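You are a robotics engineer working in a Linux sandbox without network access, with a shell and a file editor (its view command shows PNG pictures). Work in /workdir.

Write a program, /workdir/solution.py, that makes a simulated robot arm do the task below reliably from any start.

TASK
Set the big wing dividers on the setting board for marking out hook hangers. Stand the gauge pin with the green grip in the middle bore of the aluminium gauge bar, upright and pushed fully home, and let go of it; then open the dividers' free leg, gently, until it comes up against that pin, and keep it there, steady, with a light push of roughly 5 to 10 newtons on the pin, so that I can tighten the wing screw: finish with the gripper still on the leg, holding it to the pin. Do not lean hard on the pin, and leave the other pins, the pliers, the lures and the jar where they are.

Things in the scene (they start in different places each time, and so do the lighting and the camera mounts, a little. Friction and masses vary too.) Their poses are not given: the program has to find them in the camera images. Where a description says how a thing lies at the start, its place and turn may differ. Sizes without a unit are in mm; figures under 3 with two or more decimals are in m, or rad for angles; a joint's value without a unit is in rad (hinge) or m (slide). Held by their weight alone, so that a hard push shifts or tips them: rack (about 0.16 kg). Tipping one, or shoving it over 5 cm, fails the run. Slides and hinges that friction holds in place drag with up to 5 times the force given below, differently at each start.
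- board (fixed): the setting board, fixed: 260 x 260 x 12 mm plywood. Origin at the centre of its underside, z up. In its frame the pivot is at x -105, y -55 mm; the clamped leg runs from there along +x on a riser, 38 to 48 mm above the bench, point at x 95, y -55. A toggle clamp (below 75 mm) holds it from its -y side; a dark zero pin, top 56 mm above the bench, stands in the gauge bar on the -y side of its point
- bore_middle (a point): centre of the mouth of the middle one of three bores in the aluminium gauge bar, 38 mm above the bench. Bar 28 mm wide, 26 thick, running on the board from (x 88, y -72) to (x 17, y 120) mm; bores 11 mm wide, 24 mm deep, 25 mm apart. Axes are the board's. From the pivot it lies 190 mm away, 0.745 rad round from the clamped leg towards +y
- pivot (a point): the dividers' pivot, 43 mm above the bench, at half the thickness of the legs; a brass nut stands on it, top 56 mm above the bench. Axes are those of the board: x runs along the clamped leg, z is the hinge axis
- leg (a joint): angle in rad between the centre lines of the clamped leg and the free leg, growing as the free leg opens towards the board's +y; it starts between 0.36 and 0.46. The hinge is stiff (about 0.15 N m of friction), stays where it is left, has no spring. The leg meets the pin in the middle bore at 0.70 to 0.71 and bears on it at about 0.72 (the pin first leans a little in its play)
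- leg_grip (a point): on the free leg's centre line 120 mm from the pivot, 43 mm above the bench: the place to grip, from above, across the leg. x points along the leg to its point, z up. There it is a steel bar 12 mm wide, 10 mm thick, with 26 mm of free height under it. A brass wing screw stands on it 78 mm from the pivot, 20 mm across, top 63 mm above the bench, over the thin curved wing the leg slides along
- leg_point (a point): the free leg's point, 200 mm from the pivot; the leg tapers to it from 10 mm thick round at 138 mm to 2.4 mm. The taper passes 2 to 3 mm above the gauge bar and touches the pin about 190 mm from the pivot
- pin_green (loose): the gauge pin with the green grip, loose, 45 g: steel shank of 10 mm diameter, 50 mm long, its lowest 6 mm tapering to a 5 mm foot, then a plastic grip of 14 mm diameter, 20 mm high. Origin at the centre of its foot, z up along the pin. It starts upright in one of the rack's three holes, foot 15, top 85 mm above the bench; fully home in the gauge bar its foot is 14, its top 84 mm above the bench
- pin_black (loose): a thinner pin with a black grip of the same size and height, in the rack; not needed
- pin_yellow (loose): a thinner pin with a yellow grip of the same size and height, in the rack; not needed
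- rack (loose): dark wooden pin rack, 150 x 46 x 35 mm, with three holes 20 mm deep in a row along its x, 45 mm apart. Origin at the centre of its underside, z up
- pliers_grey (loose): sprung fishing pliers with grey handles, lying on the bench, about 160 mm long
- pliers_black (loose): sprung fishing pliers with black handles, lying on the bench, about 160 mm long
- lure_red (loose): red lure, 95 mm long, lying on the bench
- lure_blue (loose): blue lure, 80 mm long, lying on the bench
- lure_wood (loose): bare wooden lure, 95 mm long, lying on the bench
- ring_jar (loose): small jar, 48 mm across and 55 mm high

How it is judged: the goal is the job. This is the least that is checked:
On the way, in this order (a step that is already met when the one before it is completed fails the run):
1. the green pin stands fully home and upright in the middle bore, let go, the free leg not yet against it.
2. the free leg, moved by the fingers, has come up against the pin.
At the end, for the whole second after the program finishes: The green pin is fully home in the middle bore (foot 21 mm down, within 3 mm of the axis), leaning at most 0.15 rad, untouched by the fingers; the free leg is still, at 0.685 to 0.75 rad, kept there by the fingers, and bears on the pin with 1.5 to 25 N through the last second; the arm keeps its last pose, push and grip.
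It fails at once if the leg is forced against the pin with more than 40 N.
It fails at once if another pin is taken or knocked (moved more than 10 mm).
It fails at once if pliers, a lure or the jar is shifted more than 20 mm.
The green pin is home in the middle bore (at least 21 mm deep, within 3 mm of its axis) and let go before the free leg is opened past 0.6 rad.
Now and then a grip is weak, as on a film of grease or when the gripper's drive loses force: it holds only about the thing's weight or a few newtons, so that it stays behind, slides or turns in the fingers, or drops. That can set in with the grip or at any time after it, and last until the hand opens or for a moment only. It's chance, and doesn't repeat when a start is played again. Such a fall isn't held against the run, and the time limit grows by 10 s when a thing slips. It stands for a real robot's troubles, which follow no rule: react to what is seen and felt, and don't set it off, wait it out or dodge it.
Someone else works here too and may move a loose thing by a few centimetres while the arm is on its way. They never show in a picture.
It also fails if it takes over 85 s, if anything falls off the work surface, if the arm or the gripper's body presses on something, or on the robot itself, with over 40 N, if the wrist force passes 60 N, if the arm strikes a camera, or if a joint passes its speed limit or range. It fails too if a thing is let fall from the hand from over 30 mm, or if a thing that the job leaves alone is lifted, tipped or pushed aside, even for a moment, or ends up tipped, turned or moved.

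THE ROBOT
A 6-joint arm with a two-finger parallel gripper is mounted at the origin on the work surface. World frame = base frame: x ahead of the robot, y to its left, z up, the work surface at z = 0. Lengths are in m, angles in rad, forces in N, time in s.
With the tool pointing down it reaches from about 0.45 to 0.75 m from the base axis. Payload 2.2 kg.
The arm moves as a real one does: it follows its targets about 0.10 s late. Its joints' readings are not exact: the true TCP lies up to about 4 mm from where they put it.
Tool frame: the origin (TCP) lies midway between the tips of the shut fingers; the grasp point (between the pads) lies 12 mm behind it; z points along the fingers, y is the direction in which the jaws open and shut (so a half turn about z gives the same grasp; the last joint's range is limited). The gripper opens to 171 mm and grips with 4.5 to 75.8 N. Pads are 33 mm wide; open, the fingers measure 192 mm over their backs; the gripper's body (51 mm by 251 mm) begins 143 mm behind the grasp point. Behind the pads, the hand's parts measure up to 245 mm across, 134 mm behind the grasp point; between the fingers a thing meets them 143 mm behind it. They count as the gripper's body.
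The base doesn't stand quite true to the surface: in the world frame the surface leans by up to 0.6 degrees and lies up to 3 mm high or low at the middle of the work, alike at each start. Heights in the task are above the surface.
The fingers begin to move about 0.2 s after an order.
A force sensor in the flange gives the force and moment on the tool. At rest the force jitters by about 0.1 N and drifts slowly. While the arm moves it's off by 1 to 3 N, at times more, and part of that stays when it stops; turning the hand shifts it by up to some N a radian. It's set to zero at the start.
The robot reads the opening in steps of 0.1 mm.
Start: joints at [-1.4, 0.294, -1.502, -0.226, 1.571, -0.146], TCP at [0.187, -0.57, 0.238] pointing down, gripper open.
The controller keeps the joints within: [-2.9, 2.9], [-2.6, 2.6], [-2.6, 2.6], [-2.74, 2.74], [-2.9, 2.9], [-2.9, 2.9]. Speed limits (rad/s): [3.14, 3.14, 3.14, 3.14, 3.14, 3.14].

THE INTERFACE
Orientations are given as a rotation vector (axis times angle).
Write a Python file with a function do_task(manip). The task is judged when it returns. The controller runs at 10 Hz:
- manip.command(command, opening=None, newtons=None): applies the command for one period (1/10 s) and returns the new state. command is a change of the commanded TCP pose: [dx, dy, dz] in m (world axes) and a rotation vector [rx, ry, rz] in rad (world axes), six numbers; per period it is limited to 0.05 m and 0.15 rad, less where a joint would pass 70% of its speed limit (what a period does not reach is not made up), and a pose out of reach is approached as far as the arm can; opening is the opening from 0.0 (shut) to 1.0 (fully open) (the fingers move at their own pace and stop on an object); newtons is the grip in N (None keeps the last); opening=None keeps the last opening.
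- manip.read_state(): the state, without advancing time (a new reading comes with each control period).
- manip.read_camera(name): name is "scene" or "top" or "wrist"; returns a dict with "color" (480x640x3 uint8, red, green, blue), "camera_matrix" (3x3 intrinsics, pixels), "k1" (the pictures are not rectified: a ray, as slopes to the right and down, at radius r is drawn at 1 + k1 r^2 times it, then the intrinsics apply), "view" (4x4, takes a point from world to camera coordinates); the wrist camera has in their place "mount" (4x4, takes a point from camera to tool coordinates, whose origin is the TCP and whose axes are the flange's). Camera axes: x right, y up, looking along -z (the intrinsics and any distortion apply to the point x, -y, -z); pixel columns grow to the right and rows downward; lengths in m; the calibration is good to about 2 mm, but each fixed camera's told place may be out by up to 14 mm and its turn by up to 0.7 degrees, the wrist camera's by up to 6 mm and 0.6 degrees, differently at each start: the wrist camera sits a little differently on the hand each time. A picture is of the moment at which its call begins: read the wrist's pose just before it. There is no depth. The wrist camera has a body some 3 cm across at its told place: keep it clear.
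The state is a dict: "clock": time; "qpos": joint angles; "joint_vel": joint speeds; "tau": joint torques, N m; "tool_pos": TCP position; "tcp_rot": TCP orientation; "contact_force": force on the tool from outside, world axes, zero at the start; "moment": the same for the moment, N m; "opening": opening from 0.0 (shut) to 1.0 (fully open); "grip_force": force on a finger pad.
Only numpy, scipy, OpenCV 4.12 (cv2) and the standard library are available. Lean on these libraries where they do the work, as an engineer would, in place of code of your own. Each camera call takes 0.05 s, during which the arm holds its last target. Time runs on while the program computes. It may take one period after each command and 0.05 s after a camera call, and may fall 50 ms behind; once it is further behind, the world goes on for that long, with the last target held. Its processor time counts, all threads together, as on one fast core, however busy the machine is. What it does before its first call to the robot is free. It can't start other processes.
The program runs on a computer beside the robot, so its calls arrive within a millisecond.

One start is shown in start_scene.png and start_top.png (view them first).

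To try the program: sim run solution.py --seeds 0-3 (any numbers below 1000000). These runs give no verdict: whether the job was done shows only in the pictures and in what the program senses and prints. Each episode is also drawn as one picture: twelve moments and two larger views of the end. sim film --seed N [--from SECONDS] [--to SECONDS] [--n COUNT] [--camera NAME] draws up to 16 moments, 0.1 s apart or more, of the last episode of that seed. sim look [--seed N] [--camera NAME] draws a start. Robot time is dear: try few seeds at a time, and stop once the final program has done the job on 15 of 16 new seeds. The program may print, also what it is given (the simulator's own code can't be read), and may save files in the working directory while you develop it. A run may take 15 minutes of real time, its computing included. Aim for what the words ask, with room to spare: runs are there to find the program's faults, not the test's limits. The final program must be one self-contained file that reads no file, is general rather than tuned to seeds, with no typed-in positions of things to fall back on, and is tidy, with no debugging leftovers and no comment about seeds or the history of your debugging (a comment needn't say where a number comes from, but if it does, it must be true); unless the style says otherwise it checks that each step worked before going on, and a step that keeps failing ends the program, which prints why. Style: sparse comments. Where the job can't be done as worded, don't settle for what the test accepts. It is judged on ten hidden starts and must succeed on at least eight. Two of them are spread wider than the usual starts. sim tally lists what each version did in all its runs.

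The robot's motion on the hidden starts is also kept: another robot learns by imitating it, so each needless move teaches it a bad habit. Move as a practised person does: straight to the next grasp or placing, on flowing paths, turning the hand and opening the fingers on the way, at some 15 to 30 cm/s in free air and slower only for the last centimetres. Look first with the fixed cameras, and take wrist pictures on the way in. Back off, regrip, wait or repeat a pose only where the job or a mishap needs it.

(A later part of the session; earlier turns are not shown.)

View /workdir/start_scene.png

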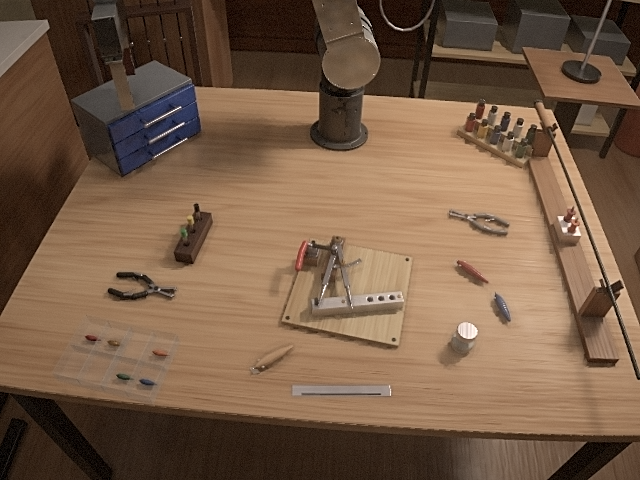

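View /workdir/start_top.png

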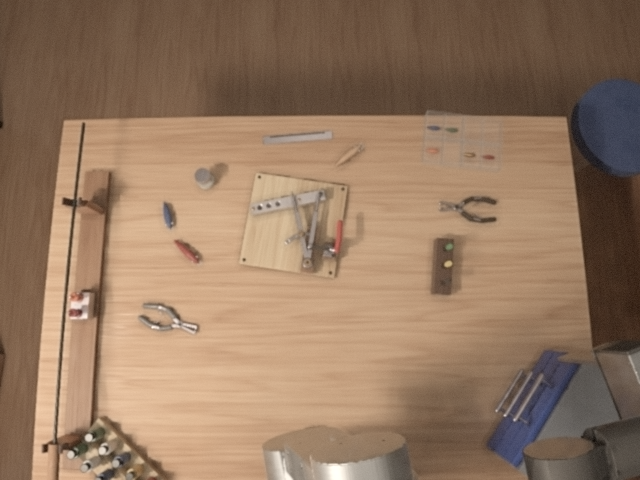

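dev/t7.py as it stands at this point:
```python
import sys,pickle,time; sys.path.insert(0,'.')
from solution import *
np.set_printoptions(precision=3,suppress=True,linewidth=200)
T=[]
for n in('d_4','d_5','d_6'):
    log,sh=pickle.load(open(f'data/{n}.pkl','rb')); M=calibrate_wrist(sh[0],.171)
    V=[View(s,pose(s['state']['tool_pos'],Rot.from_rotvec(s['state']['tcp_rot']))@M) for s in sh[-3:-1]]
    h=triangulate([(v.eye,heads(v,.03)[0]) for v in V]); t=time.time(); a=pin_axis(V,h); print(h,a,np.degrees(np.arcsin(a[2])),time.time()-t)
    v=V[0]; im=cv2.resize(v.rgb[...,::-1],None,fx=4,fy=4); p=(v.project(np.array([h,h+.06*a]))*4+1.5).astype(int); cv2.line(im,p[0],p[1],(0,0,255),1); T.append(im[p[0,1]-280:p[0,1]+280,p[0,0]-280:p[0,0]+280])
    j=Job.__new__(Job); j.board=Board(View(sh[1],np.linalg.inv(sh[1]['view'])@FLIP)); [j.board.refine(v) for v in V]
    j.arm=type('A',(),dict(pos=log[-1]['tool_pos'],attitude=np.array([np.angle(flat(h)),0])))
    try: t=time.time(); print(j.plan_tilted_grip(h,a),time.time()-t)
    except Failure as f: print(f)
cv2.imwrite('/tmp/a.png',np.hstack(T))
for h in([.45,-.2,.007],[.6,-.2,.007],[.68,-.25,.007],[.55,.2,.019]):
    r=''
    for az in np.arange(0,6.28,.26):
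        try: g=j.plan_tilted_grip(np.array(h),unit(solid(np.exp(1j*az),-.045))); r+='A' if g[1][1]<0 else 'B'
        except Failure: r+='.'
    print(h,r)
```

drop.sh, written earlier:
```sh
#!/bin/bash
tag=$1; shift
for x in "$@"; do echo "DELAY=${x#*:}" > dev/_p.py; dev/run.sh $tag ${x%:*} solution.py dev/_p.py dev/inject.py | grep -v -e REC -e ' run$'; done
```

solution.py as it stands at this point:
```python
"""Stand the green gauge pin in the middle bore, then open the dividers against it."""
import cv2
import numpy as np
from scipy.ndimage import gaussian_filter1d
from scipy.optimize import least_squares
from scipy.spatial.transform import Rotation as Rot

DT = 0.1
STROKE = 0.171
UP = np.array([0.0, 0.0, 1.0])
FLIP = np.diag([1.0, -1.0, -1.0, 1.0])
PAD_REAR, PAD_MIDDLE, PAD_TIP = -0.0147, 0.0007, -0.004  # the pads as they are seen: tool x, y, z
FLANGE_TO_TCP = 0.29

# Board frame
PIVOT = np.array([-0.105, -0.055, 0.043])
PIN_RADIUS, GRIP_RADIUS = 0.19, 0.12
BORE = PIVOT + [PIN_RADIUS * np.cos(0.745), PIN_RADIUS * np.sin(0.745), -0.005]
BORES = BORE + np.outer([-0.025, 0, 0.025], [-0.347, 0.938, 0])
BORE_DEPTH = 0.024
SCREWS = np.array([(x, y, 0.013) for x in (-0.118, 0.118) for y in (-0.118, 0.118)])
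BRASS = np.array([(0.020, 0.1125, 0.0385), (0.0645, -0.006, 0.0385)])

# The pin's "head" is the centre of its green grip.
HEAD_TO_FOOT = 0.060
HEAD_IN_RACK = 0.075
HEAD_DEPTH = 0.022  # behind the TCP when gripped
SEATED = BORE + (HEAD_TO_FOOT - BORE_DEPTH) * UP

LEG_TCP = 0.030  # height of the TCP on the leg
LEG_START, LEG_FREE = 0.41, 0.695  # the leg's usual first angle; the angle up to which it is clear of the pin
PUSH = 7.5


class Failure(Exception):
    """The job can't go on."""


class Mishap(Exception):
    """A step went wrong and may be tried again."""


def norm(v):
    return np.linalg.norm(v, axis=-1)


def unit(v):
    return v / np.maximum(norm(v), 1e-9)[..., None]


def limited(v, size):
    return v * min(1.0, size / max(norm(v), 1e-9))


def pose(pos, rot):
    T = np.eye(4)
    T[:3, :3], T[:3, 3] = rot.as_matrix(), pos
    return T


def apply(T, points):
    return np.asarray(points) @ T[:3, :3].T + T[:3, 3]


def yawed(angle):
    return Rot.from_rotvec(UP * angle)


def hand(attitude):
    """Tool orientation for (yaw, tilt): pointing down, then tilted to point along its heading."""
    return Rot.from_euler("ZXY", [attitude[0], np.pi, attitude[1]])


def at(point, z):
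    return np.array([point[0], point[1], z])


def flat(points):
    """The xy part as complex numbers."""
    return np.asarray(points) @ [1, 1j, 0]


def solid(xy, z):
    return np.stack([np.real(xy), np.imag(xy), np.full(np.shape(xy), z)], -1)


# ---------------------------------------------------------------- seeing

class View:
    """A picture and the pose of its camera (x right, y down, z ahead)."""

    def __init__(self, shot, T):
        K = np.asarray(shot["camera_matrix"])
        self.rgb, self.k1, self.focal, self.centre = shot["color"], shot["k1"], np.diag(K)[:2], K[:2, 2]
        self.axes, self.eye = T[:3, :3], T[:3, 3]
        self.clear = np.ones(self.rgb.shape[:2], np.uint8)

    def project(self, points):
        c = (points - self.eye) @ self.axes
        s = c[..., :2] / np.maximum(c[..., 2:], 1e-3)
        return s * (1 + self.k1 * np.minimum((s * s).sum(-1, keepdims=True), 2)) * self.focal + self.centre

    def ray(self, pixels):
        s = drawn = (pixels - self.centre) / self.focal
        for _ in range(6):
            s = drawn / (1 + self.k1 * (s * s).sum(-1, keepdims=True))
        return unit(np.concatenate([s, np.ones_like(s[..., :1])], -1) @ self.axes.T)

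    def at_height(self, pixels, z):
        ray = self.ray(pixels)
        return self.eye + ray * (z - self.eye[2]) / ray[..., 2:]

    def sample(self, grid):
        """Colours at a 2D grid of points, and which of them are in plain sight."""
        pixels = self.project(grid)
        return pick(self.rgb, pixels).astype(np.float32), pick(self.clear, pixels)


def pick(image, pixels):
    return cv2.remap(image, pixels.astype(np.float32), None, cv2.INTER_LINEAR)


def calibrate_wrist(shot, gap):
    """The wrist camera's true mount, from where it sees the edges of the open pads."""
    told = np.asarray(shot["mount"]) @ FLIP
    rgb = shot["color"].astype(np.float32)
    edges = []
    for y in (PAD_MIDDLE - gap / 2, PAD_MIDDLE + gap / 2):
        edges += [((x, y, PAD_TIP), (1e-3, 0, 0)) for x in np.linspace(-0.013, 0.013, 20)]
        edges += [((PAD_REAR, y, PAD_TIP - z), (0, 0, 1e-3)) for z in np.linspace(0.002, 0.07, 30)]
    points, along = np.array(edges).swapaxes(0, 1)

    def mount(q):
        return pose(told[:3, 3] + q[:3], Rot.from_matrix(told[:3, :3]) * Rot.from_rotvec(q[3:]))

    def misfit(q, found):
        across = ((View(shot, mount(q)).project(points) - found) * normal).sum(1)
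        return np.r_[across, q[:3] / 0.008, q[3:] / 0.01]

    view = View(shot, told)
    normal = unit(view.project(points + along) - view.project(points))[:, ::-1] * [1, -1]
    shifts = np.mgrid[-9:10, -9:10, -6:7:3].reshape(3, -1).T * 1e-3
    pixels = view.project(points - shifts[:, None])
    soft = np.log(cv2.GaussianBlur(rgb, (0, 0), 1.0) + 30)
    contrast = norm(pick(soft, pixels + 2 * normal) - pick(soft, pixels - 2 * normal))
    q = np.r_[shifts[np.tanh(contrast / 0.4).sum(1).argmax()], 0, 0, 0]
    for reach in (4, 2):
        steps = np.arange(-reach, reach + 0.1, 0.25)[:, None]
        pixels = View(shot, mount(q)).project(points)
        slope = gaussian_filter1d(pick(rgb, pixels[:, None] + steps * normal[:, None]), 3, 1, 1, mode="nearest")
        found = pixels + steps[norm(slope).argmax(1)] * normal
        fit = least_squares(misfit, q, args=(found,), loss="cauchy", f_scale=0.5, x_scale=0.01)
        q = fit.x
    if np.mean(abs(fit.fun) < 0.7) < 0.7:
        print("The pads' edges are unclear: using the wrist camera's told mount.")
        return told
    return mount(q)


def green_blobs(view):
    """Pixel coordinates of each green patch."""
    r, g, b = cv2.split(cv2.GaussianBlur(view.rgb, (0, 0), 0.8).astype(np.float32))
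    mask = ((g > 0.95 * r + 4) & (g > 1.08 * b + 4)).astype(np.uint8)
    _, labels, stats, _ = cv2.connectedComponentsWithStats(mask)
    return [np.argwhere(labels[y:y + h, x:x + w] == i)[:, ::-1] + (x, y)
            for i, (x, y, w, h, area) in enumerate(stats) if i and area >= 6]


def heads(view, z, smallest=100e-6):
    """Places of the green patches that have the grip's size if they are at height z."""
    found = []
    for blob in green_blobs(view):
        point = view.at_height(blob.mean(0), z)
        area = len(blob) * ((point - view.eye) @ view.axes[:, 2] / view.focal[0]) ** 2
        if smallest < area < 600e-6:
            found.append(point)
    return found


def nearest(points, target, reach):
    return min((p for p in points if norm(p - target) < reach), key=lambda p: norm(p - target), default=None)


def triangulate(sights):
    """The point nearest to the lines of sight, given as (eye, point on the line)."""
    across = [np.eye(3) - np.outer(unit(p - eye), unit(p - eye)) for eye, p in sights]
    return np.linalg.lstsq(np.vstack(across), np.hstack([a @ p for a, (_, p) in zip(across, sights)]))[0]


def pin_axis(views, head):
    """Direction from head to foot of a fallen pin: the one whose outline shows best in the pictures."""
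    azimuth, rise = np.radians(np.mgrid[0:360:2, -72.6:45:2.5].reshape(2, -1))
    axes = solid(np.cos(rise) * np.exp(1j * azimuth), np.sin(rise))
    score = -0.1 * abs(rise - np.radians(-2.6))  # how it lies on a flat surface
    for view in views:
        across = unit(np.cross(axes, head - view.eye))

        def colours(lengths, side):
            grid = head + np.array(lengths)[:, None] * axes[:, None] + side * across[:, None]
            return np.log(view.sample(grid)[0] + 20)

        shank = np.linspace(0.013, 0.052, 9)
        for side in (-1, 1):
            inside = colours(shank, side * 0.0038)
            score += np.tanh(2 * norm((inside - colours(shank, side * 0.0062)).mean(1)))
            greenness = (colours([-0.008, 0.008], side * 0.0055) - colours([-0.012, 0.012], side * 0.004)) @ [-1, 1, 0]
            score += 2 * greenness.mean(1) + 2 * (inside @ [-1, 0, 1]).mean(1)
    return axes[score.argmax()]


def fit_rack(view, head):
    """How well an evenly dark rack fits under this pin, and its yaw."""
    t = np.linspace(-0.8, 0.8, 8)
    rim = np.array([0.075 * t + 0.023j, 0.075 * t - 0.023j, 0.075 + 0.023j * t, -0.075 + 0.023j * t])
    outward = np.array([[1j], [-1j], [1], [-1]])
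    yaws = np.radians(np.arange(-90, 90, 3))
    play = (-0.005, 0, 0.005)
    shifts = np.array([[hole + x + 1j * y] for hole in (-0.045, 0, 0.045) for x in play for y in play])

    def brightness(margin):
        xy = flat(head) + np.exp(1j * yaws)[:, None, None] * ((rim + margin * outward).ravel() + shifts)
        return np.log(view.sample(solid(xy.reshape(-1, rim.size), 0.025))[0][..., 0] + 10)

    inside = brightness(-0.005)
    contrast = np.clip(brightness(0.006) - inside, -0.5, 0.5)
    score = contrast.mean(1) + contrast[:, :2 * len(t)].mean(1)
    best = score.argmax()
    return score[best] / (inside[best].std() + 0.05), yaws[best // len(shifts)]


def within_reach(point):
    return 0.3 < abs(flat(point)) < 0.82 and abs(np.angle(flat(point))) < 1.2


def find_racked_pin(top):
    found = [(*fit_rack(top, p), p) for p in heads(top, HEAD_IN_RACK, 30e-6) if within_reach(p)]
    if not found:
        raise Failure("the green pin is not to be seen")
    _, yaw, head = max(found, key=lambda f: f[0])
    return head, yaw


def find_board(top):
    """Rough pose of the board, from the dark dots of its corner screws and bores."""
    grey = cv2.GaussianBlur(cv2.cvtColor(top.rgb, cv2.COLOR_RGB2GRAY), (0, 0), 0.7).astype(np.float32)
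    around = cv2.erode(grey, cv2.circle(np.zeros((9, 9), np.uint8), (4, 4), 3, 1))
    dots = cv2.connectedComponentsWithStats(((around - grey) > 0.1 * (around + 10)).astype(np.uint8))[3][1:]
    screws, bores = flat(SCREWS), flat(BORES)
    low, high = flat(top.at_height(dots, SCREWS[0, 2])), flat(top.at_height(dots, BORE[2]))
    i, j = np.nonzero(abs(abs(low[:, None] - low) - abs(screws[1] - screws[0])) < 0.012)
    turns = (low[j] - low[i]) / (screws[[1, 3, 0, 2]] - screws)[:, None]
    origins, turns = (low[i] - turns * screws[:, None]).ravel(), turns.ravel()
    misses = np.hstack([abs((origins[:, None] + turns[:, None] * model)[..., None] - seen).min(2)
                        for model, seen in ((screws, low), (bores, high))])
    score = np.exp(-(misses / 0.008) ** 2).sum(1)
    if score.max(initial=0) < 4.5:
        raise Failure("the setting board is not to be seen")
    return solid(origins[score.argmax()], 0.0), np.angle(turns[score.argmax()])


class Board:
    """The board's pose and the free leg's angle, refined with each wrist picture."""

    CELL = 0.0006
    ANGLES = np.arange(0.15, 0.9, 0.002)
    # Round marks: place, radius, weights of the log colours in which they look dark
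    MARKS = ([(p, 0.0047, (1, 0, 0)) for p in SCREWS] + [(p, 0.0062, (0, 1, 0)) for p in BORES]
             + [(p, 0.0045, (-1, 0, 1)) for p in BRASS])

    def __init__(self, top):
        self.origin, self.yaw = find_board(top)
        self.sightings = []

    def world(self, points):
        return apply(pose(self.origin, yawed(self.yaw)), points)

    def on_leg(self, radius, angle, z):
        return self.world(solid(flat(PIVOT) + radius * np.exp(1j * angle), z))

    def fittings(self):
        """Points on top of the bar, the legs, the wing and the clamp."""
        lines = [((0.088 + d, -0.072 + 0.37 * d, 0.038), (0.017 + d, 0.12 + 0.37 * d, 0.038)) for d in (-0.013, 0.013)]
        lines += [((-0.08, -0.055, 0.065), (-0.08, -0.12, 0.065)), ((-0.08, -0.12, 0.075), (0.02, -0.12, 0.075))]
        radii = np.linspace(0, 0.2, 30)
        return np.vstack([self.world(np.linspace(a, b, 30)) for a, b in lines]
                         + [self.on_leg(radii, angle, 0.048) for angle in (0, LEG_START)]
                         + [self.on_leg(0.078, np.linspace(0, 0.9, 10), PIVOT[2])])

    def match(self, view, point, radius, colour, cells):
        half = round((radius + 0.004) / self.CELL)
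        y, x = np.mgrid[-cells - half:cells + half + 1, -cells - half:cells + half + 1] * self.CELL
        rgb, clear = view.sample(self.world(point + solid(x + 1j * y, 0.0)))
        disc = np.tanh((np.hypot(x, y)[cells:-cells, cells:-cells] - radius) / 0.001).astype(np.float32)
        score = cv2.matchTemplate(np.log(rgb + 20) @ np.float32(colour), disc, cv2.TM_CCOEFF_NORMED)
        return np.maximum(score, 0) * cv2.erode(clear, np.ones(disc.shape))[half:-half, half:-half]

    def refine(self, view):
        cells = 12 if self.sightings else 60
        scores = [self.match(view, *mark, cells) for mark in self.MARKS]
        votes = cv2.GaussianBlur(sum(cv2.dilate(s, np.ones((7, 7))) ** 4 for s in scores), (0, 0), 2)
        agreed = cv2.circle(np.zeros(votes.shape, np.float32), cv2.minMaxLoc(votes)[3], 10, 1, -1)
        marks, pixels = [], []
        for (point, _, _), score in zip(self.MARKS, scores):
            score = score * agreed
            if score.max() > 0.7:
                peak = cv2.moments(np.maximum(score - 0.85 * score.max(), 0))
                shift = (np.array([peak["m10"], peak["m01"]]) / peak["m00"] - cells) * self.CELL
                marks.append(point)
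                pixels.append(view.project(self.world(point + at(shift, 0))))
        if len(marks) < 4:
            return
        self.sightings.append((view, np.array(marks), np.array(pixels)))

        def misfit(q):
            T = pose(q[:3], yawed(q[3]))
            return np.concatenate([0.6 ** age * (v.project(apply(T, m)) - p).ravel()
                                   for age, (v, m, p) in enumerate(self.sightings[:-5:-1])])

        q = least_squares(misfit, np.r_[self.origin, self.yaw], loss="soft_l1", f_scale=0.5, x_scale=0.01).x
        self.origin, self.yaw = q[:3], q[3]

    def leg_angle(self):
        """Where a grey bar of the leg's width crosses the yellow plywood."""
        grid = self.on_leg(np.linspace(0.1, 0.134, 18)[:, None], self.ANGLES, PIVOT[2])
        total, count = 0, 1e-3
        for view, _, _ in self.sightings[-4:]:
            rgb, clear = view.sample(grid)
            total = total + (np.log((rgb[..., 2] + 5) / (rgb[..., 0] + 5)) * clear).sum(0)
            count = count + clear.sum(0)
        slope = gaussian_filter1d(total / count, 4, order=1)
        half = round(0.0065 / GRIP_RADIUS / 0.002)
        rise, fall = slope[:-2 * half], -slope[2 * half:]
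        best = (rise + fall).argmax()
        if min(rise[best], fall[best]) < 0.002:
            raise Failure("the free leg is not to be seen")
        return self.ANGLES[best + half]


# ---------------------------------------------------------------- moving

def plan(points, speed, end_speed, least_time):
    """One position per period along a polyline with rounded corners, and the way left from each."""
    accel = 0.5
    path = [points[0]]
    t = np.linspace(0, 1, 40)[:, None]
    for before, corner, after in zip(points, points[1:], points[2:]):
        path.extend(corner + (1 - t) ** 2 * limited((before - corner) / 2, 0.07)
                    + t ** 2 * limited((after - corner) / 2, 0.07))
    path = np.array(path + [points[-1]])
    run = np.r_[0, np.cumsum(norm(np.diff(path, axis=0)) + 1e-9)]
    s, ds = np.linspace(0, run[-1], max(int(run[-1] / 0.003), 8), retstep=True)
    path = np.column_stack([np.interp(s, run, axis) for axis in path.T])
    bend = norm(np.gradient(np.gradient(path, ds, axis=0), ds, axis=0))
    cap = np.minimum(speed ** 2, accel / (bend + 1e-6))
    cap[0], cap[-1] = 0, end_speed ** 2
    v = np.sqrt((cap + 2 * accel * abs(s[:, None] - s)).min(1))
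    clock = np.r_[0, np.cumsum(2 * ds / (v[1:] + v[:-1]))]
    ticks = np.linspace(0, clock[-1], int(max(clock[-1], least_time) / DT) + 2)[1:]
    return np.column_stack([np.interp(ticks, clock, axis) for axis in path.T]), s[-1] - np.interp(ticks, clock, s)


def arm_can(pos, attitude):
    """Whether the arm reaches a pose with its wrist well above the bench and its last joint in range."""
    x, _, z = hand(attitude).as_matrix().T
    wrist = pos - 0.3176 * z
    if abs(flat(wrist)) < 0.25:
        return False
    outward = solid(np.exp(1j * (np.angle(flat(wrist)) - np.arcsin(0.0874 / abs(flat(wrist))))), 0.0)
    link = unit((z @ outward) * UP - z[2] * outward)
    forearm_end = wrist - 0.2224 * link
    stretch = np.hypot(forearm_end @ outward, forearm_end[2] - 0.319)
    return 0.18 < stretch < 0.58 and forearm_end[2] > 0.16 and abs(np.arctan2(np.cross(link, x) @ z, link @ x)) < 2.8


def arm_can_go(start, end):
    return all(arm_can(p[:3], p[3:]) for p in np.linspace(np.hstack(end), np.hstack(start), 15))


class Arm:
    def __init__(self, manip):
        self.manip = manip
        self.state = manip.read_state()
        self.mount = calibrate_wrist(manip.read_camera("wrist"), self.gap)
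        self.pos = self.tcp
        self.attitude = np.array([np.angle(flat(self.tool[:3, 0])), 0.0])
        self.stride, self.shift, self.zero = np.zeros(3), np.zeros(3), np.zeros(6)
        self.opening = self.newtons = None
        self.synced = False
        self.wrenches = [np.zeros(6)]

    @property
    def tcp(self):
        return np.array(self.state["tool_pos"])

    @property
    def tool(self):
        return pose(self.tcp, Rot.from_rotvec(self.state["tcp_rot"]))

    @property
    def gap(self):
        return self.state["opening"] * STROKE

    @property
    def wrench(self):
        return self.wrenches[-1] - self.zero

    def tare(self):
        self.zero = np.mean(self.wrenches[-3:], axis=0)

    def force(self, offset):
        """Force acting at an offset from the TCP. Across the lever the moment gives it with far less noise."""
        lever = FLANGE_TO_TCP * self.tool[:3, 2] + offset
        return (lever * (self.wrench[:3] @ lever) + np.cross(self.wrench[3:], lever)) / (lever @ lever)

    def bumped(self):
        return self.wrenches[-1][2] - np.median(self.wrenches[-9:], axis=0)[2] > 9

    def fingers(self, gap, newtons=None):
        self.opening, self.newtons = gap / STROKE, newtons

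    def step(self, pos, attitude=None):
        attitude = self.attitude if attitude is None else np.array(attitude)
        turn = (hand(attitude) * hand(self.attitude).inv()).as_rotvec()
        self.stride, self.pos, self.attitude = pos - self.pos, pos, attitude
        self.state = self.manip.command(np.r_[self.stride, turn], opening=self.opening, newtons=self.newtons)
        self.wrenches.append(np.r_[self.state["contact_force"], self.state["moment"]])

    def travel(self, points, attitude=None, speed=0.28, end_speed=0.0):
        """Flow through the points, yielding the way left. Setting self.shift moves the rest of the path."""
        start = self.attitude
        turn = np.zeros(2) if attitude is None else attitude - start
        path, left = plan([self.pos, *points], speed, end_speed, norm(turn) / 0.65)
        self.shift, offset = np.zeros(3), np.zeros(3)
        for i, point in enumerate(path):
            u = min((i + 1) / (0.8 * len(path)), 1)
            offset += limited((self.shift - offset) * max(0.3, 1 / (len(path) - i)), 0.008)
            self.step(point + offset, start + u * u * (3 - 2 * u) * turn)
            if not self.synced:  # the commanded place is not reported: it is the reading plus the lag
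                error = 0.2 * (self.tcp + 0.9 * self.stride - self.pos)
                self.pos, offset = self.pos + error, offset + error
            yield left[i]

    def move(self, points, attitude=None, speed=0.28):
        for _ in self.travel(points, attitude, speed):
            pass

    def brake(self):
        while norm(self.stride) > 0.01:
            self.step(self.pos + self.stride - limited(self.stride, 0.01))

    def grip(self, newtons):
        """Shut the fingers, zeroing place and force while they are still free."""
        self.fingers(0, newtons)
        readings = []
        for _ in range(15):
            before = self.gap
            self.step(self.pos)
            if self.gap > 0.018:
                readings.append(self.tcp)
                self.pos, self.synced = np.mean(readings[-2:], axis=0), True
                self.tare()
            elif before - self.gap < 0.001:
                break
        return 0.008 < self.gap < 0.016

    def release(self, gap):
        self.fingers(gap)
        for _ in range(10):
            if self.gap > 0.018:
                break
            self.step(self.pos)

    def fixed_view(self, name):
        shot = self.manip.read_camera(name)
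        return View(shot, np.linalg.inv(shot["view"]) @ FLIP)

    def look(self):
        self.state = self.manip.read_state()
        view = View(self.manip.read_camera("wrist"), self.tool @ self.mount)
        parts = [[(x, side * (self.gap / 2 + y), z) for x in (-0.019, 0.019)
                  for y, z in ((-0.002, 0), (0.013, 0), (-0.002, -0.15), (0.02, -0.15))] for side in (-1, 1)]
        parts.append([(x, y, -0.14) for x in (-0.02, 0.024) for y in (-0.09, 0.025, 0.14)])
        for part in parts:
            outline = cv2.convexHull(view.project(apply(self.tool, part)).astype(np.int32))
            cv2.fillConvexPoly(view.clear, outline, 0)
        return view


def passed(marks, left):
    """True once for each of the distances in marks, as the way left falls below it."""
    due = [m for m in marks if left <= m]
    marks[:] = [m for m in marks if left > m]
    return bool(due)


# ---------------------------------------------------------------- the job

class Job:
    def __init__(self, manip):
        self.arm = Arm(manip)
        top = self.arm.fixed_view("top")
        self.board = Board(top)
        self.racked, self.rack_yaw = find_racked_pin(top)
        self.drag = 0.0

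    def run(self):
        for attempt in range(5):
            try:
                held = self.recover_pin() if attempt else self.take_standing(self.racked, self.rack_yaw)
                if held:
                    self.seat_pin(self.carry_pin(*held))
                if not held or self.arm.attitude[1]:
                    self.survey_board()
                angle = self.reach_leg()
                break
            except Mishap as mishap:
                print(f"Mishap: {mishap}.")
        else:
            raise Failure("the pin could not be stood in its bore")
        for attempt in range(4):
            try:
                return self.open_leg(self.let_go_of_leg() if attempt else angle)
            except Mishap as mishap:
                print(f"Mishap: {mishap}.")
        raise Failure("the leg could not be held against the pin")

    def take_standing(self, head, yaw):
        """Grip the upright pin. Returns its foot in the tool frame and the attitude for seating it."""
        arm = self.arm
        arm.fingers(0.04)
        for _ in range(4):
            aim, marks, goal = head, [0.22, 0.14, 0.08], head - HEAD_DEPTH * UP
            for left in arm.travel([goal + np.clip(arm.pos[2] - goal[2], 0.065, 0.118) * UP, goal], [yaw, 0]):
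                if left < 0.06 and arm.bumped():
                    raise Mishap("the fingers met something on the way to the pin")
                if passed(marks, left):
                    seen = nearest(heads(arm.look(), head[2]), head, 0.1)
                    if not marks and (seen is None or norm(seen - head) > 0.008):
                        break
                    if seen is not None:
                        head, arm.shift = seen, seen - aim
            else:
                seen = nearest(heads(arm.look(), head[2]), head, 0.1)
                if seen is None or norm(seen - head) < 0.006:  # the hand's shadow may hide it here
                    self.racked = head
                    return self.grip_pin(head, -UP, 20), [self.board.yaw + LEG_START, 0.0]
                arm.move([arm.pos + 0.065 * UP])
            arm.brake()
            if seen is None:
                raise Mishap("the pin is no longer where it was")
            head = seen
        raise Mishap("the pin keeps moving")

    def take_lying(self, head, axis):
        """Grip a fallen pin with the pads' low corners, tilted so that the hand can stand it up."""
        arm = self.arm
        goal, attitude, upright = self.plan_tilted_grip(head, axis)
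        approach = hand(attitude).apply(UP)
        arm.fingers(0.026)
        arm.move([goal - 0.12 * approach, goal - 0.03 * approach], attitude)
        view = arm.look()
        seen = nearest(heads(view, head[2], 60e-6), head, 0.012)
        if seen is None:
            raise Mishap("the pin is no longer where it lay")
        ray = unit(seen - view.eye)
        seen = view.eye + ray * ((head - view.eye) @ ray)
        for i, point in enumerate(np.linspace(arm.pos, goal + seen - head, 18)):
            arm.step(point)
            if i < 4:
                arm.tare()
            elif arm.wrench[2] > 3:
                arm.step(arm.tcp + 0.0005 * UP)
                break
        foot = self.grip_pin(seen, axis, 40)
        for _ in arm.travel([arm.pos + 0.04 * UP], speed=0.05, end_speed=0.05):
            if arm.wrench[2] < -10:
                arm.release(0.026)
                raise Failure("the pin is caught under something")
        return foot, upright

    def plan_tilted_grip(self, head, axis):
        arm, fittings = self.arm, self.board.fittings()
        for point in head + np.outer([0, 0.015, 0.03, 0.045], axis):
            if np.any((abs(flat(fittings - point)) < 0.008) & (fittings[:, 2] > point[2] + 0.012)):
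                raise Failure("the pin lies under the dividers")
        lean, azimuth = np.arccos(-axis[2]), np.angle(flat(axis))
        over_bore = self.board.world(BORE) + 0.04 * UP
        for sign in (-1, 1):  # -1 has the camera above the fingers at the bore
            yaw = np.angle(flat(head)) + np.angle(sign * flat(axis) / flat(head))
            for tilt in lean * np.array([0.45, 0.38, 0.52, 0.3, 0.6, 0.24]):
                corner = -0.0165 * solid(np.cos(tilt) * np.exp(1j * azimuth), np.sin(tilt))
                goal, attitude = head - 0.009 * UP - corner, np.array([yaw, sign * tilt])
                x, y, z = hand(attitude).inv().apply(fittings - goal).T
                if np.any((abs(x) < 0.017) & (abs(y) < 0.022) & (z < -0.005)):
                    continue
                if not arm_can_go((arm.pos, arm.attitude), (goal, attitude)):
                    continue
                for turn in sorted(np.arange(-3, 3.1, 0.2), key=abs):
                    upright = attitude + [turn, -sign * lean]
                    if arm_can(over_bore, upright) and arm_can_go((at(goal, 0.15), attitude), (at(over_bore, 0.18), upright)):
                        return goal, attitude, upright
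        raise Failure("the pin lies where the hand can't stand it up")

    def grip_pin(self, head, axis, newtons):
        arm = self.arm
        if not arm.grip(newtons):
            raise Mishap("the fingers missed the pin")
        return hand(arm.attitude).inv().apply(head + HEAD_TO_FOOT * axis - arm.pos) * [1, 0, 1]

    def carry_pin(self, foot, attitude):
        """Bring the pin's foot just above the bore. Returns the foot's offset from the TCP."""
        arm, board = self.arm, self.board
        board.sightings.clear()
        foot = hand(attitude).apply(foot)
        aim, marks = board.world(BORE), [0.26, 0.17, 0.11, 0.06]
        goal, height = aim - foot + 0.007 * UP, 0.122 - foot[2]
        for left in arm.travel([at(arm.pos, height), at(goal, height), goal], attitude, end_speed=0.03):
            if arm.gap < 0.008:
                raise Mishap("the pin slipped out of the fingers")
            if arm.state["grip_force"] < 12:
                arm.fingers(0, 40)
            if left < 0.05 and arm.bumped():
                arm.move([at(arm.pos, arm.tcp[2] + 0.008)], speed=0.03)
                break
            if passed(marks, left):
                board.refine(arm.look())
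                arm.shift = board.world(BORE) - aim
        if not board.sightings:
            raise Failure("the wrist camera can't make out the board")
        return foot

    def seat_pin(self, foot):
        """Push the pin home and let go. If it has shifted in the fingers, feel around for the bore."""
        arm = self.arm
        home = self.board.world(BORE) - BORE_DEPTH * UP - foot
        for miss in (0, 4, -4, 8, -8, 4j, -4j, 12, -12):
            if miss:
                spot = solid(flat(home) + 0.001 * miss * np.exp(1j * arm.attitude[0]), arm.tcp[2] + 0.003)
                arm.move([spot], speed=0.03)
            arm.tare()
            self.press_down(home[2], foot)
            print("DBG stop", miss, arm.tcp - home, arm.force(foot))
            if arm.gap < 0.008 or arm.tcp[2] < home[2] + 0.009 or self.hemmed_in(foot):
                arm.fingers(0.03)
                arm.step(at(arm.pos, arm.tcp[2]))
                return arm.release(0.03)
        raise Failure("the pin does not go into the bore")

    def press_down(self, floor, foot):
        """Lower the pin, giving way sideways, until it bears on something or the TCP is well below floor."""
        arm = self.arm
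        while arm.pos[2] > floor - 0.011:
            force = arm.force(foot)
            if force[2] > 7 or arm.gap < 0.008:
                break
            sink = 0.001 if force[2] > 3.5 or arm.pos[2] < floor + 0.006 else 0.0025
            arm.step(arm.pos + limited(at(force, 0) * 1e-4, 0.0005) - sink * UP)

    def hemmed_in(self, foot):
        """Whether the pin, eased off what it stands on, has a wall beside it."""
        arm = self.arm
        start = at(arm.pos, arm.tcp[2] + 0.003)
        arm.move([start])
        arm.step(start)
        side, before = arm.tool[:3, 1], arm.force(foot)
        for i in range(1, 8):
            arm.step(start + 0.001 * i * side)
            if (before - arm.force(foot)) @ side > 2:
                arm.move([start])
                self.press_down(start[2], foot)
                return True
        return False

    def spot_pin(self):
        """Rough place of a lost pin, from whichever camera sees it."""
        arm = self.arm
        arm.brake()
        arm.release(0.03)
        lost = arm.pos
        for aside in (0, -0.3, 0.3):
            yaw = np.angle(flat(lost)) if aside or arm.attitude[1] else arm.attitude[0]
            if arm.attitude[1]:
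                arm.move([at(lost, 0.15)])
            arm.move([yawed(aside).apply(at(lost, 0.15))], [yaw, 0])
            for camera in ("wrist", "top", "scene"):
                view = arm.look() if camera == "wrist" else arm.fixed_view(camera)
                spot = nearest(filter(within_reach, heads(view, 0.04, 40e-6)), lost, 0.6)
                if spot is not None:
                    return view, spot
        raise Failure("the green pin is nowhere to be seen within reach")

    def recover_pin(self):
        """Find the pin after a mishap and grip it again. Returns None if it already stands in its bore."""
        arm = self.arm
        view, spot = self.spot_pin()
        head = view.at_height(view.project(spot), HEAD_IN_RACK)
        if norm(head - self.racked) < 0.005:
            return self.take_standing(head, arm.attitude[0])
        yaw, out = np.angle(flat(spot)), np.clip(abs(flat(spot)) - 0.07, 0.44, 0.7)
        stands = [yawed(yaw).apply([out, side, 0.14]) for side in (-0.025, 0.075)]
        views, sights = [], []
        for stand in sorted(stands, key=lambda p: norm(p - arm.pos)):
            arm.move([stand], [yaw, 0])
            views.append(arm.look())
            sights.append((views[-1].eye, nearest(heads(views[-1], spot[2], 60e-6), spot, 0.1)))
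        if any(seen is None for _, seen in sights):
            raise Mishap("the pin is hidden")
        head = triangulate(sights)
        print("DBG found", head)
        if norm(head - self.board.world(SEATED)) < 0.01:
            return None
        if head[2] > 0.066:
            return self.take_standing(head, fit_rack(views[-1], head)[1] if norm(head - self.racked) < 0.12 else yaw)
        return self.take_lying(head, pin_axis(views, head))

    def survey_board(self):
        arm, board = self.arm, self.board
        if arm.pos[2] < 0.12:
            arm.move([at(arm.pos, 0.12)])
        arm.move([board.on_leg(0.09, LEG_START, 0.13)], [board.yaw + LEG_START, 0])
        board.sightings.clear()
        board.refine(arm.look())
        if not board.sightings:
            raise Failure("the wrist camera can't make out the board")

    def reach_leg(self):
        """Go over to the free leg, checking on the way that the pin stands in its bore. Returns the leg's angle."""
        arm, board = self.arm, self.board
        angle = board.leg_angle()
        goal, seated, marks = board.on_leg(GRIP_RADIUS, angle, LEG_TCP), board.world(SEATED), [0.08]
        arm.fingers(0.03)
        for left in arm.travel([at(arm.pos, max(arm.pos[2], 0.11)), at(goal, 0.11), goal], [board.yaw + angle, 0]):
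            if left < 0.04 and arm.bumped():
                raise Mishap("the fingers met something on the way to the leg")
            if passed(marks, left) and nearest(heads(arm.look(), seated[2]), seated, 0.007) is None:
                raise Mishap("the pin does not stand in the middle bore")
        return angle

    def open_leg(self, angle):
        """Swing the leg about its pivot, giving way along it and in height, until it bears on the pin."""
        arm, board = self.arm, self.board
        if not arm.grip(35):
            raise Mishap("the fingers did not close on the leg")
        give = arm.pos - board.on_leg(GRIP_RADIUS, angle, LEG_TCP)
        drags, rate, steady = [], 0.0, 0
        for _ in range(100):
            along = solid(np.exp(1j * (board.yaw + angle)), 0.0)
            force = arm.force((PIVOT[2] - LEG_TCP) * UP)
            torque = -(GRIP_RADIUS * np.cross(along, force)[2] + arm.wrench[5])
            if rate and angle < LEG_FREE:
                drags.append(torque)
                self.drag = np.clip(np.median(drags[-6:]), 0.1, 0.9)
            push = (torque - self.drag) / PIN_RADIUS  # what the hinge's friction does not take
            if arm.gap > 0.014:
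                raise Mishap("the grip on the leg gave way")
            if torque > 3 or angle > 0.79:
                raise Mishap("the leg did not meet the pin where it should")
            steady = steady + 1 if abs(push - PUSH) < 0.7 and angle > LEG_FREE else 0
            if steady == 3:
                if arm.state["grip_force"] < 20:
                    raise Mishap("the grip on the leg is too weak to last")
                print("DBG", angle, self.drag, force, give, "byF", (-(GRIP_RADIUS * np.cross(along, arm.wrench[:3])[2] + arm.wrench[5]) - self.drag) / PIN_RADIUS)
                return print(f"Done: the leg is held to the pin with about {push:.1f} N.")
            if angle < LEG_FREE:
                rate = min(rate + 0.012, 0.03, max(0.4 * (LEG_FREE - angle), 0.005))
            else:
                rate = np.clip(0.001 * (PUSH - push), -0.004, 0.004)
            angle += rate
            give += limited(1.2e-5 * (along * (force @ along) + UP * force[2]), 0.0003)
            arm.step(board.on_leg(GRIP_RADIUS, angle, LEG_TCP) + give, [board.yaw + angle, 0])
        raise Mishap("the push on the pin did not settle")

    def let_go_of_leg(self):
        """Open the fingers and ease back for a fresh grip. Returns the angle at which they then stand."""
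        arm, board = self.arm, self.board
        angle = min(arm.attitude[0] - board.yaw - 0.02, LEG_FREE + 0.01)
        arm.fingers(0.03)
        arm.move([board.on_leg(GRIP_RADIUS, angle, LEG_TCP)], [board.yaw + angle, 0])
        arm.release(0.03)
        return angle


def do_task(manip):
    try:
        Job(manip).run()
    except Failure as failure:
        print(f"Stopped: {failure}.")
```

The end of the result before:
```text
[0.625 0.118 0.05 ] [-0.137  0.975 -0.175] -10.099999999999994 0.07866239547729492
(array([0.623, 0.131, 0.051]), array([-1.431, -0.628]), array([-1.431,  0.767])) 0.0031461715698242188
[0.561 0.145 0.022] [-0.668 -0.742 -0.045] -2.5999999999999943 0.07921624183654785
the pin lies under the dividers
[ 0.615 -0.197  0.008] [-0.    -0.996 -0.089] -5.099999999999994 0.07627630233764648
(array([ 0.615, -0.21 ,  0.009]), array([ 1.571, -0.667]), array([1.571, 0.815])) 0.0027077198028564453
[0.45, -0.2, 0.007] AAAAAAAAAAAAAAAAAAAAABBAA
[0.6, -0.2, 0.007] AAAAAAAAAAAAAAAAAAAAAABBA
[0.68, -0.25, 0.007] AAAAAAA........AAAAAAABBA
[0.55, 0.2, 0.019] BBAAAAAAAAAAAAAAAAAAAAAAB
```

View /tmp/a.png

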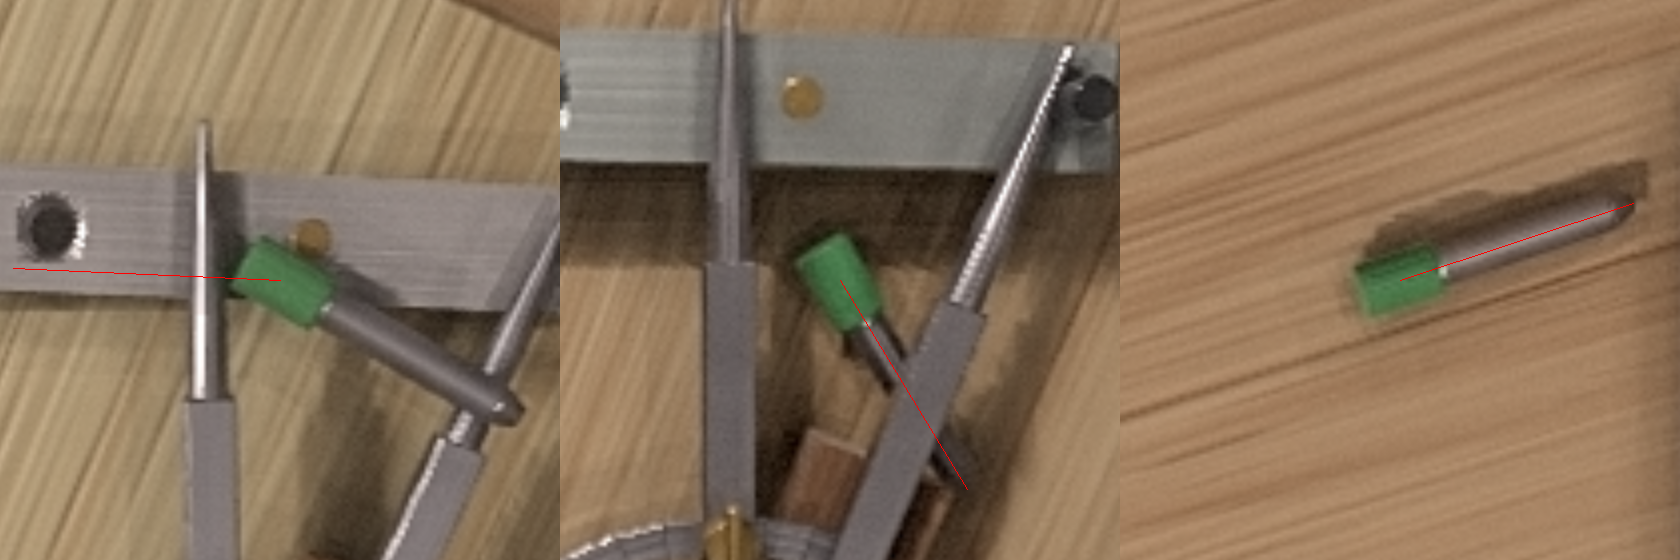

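```bash
cd /workdir; python3 - <<'E'
s=open('solution.py').read()
a=s.index("        shank = np.linspace(0.013"); b=s.index("    return axes[score.argmax()]")
s=s[:a]+'''        shank, grip = np.linspace(0.013, 0.052, 9), (-0.008, 0, 0.008)
        edges = [colours(shank, side * 0.0038) - colours(shank, side * 0.0062) for side in (-1, 1)]
        score += np.sqrt(np.prod(np.tanh(2 * norm(np.median(edges, axis=2))), axis=0))
        for side in (-1, 1):
            score += (colours(grip, side * 0.0055) - colours(grip, side * 0.0085)).mean(1) @ [-1, 1, 0]
'''+s[b:]
s=s.replace("score = -0.1 * abs(rise","score = -0.5 * abs(rise")
open('solution.py','w').write(s)
E
python3 dev/t7.py | head -6; dev/drop.sh d 6:0.6 4:1.3 8:0.0
```

View /tmp/a.png

```text
[0.625 0.118 0.05 ] [-0.28  -0.861 -0.424] -25.099999999999994 0.08917450904846191
(array([0.62 , 0.104, 0.049]), array([ 1.257, -0.51 ]), array([1.257, 0.623])) 0.0029404163360595703
[0.561 0.145 0.022] [-0.308 -0.342 -0.888] -62.6 0.09023737907409668
the pin lies under the dividers
[ 0.615 -0.197  0.008] [-0.    -0.999 -0.045] -2.5999999999999943 0.08513712882995605
(array([ 0.615, -0.21 ,  0.009]), array([ 1.571, -0.686]), array([1.571, 0.839])) 0.002578258514404297
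seed 6: ran (17.85 s)
  peaks (forces smoothed over 0.04 s; joint_speed as a share of its limit): {'wrist_N': 13.16, 'joint_speed': 0.19}
  printed:
    Mishap: the pin slipped out of the fingers.
    DBG stop 0 [0.0015 0.0003 0.0046] [-2.8514 -0.9644 10.3322]
    DBG 0.7351880487113919 0.14192104548865817 [10.0255 -0.725  -1.9351] [0.0012 0.0007 0.0017] byF 8.072053068795851
    Done: the leg is held to the pin with about 7.3 N.
seed 6 drawn, picture: /workdir/pics/film_17_6.png
seed 4: ran (19.46 s, 0.06 s of it while the program computed)
  peaks (forces smoothed over 0.04 s; joint_speed as a share of its limit): {'wrist_N': 6.33, 'joint_speed': 0.39}
  printed:
    Mishap: the pin slipped out of the fingers.
    DBG found [ 0.6097 -0.0356  0.0127]
    Stopped: the wrist camera can't make out the board.
seed 4 drawn, picture: /workdir/pics/film_18_4.png
seed 8: ran (17.85 s)
  peaks (forces smoothed over 0.04 s; joint_speed as a share of its limit): {'wrist_N': 13.5, 'joint_speed': 0.23}
  printed:
    Mishap: the pin slipped out of the fingers.
    DBG stop 0 [ 0.0006 -0.0004  0.0033] [-3.4216 -1.204   9.5481]
    DBG 0.7340595565883778 0.5487667234565936 [11.8338 -3.4674 -5.1173] [0.0007 0.0004 0.0011] byF 7.157689261624376
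    Done: the leg is held to the pin with about 7.2 N.
seed 8 drawn, picture: /workdir/pics/film_19_8.png
```

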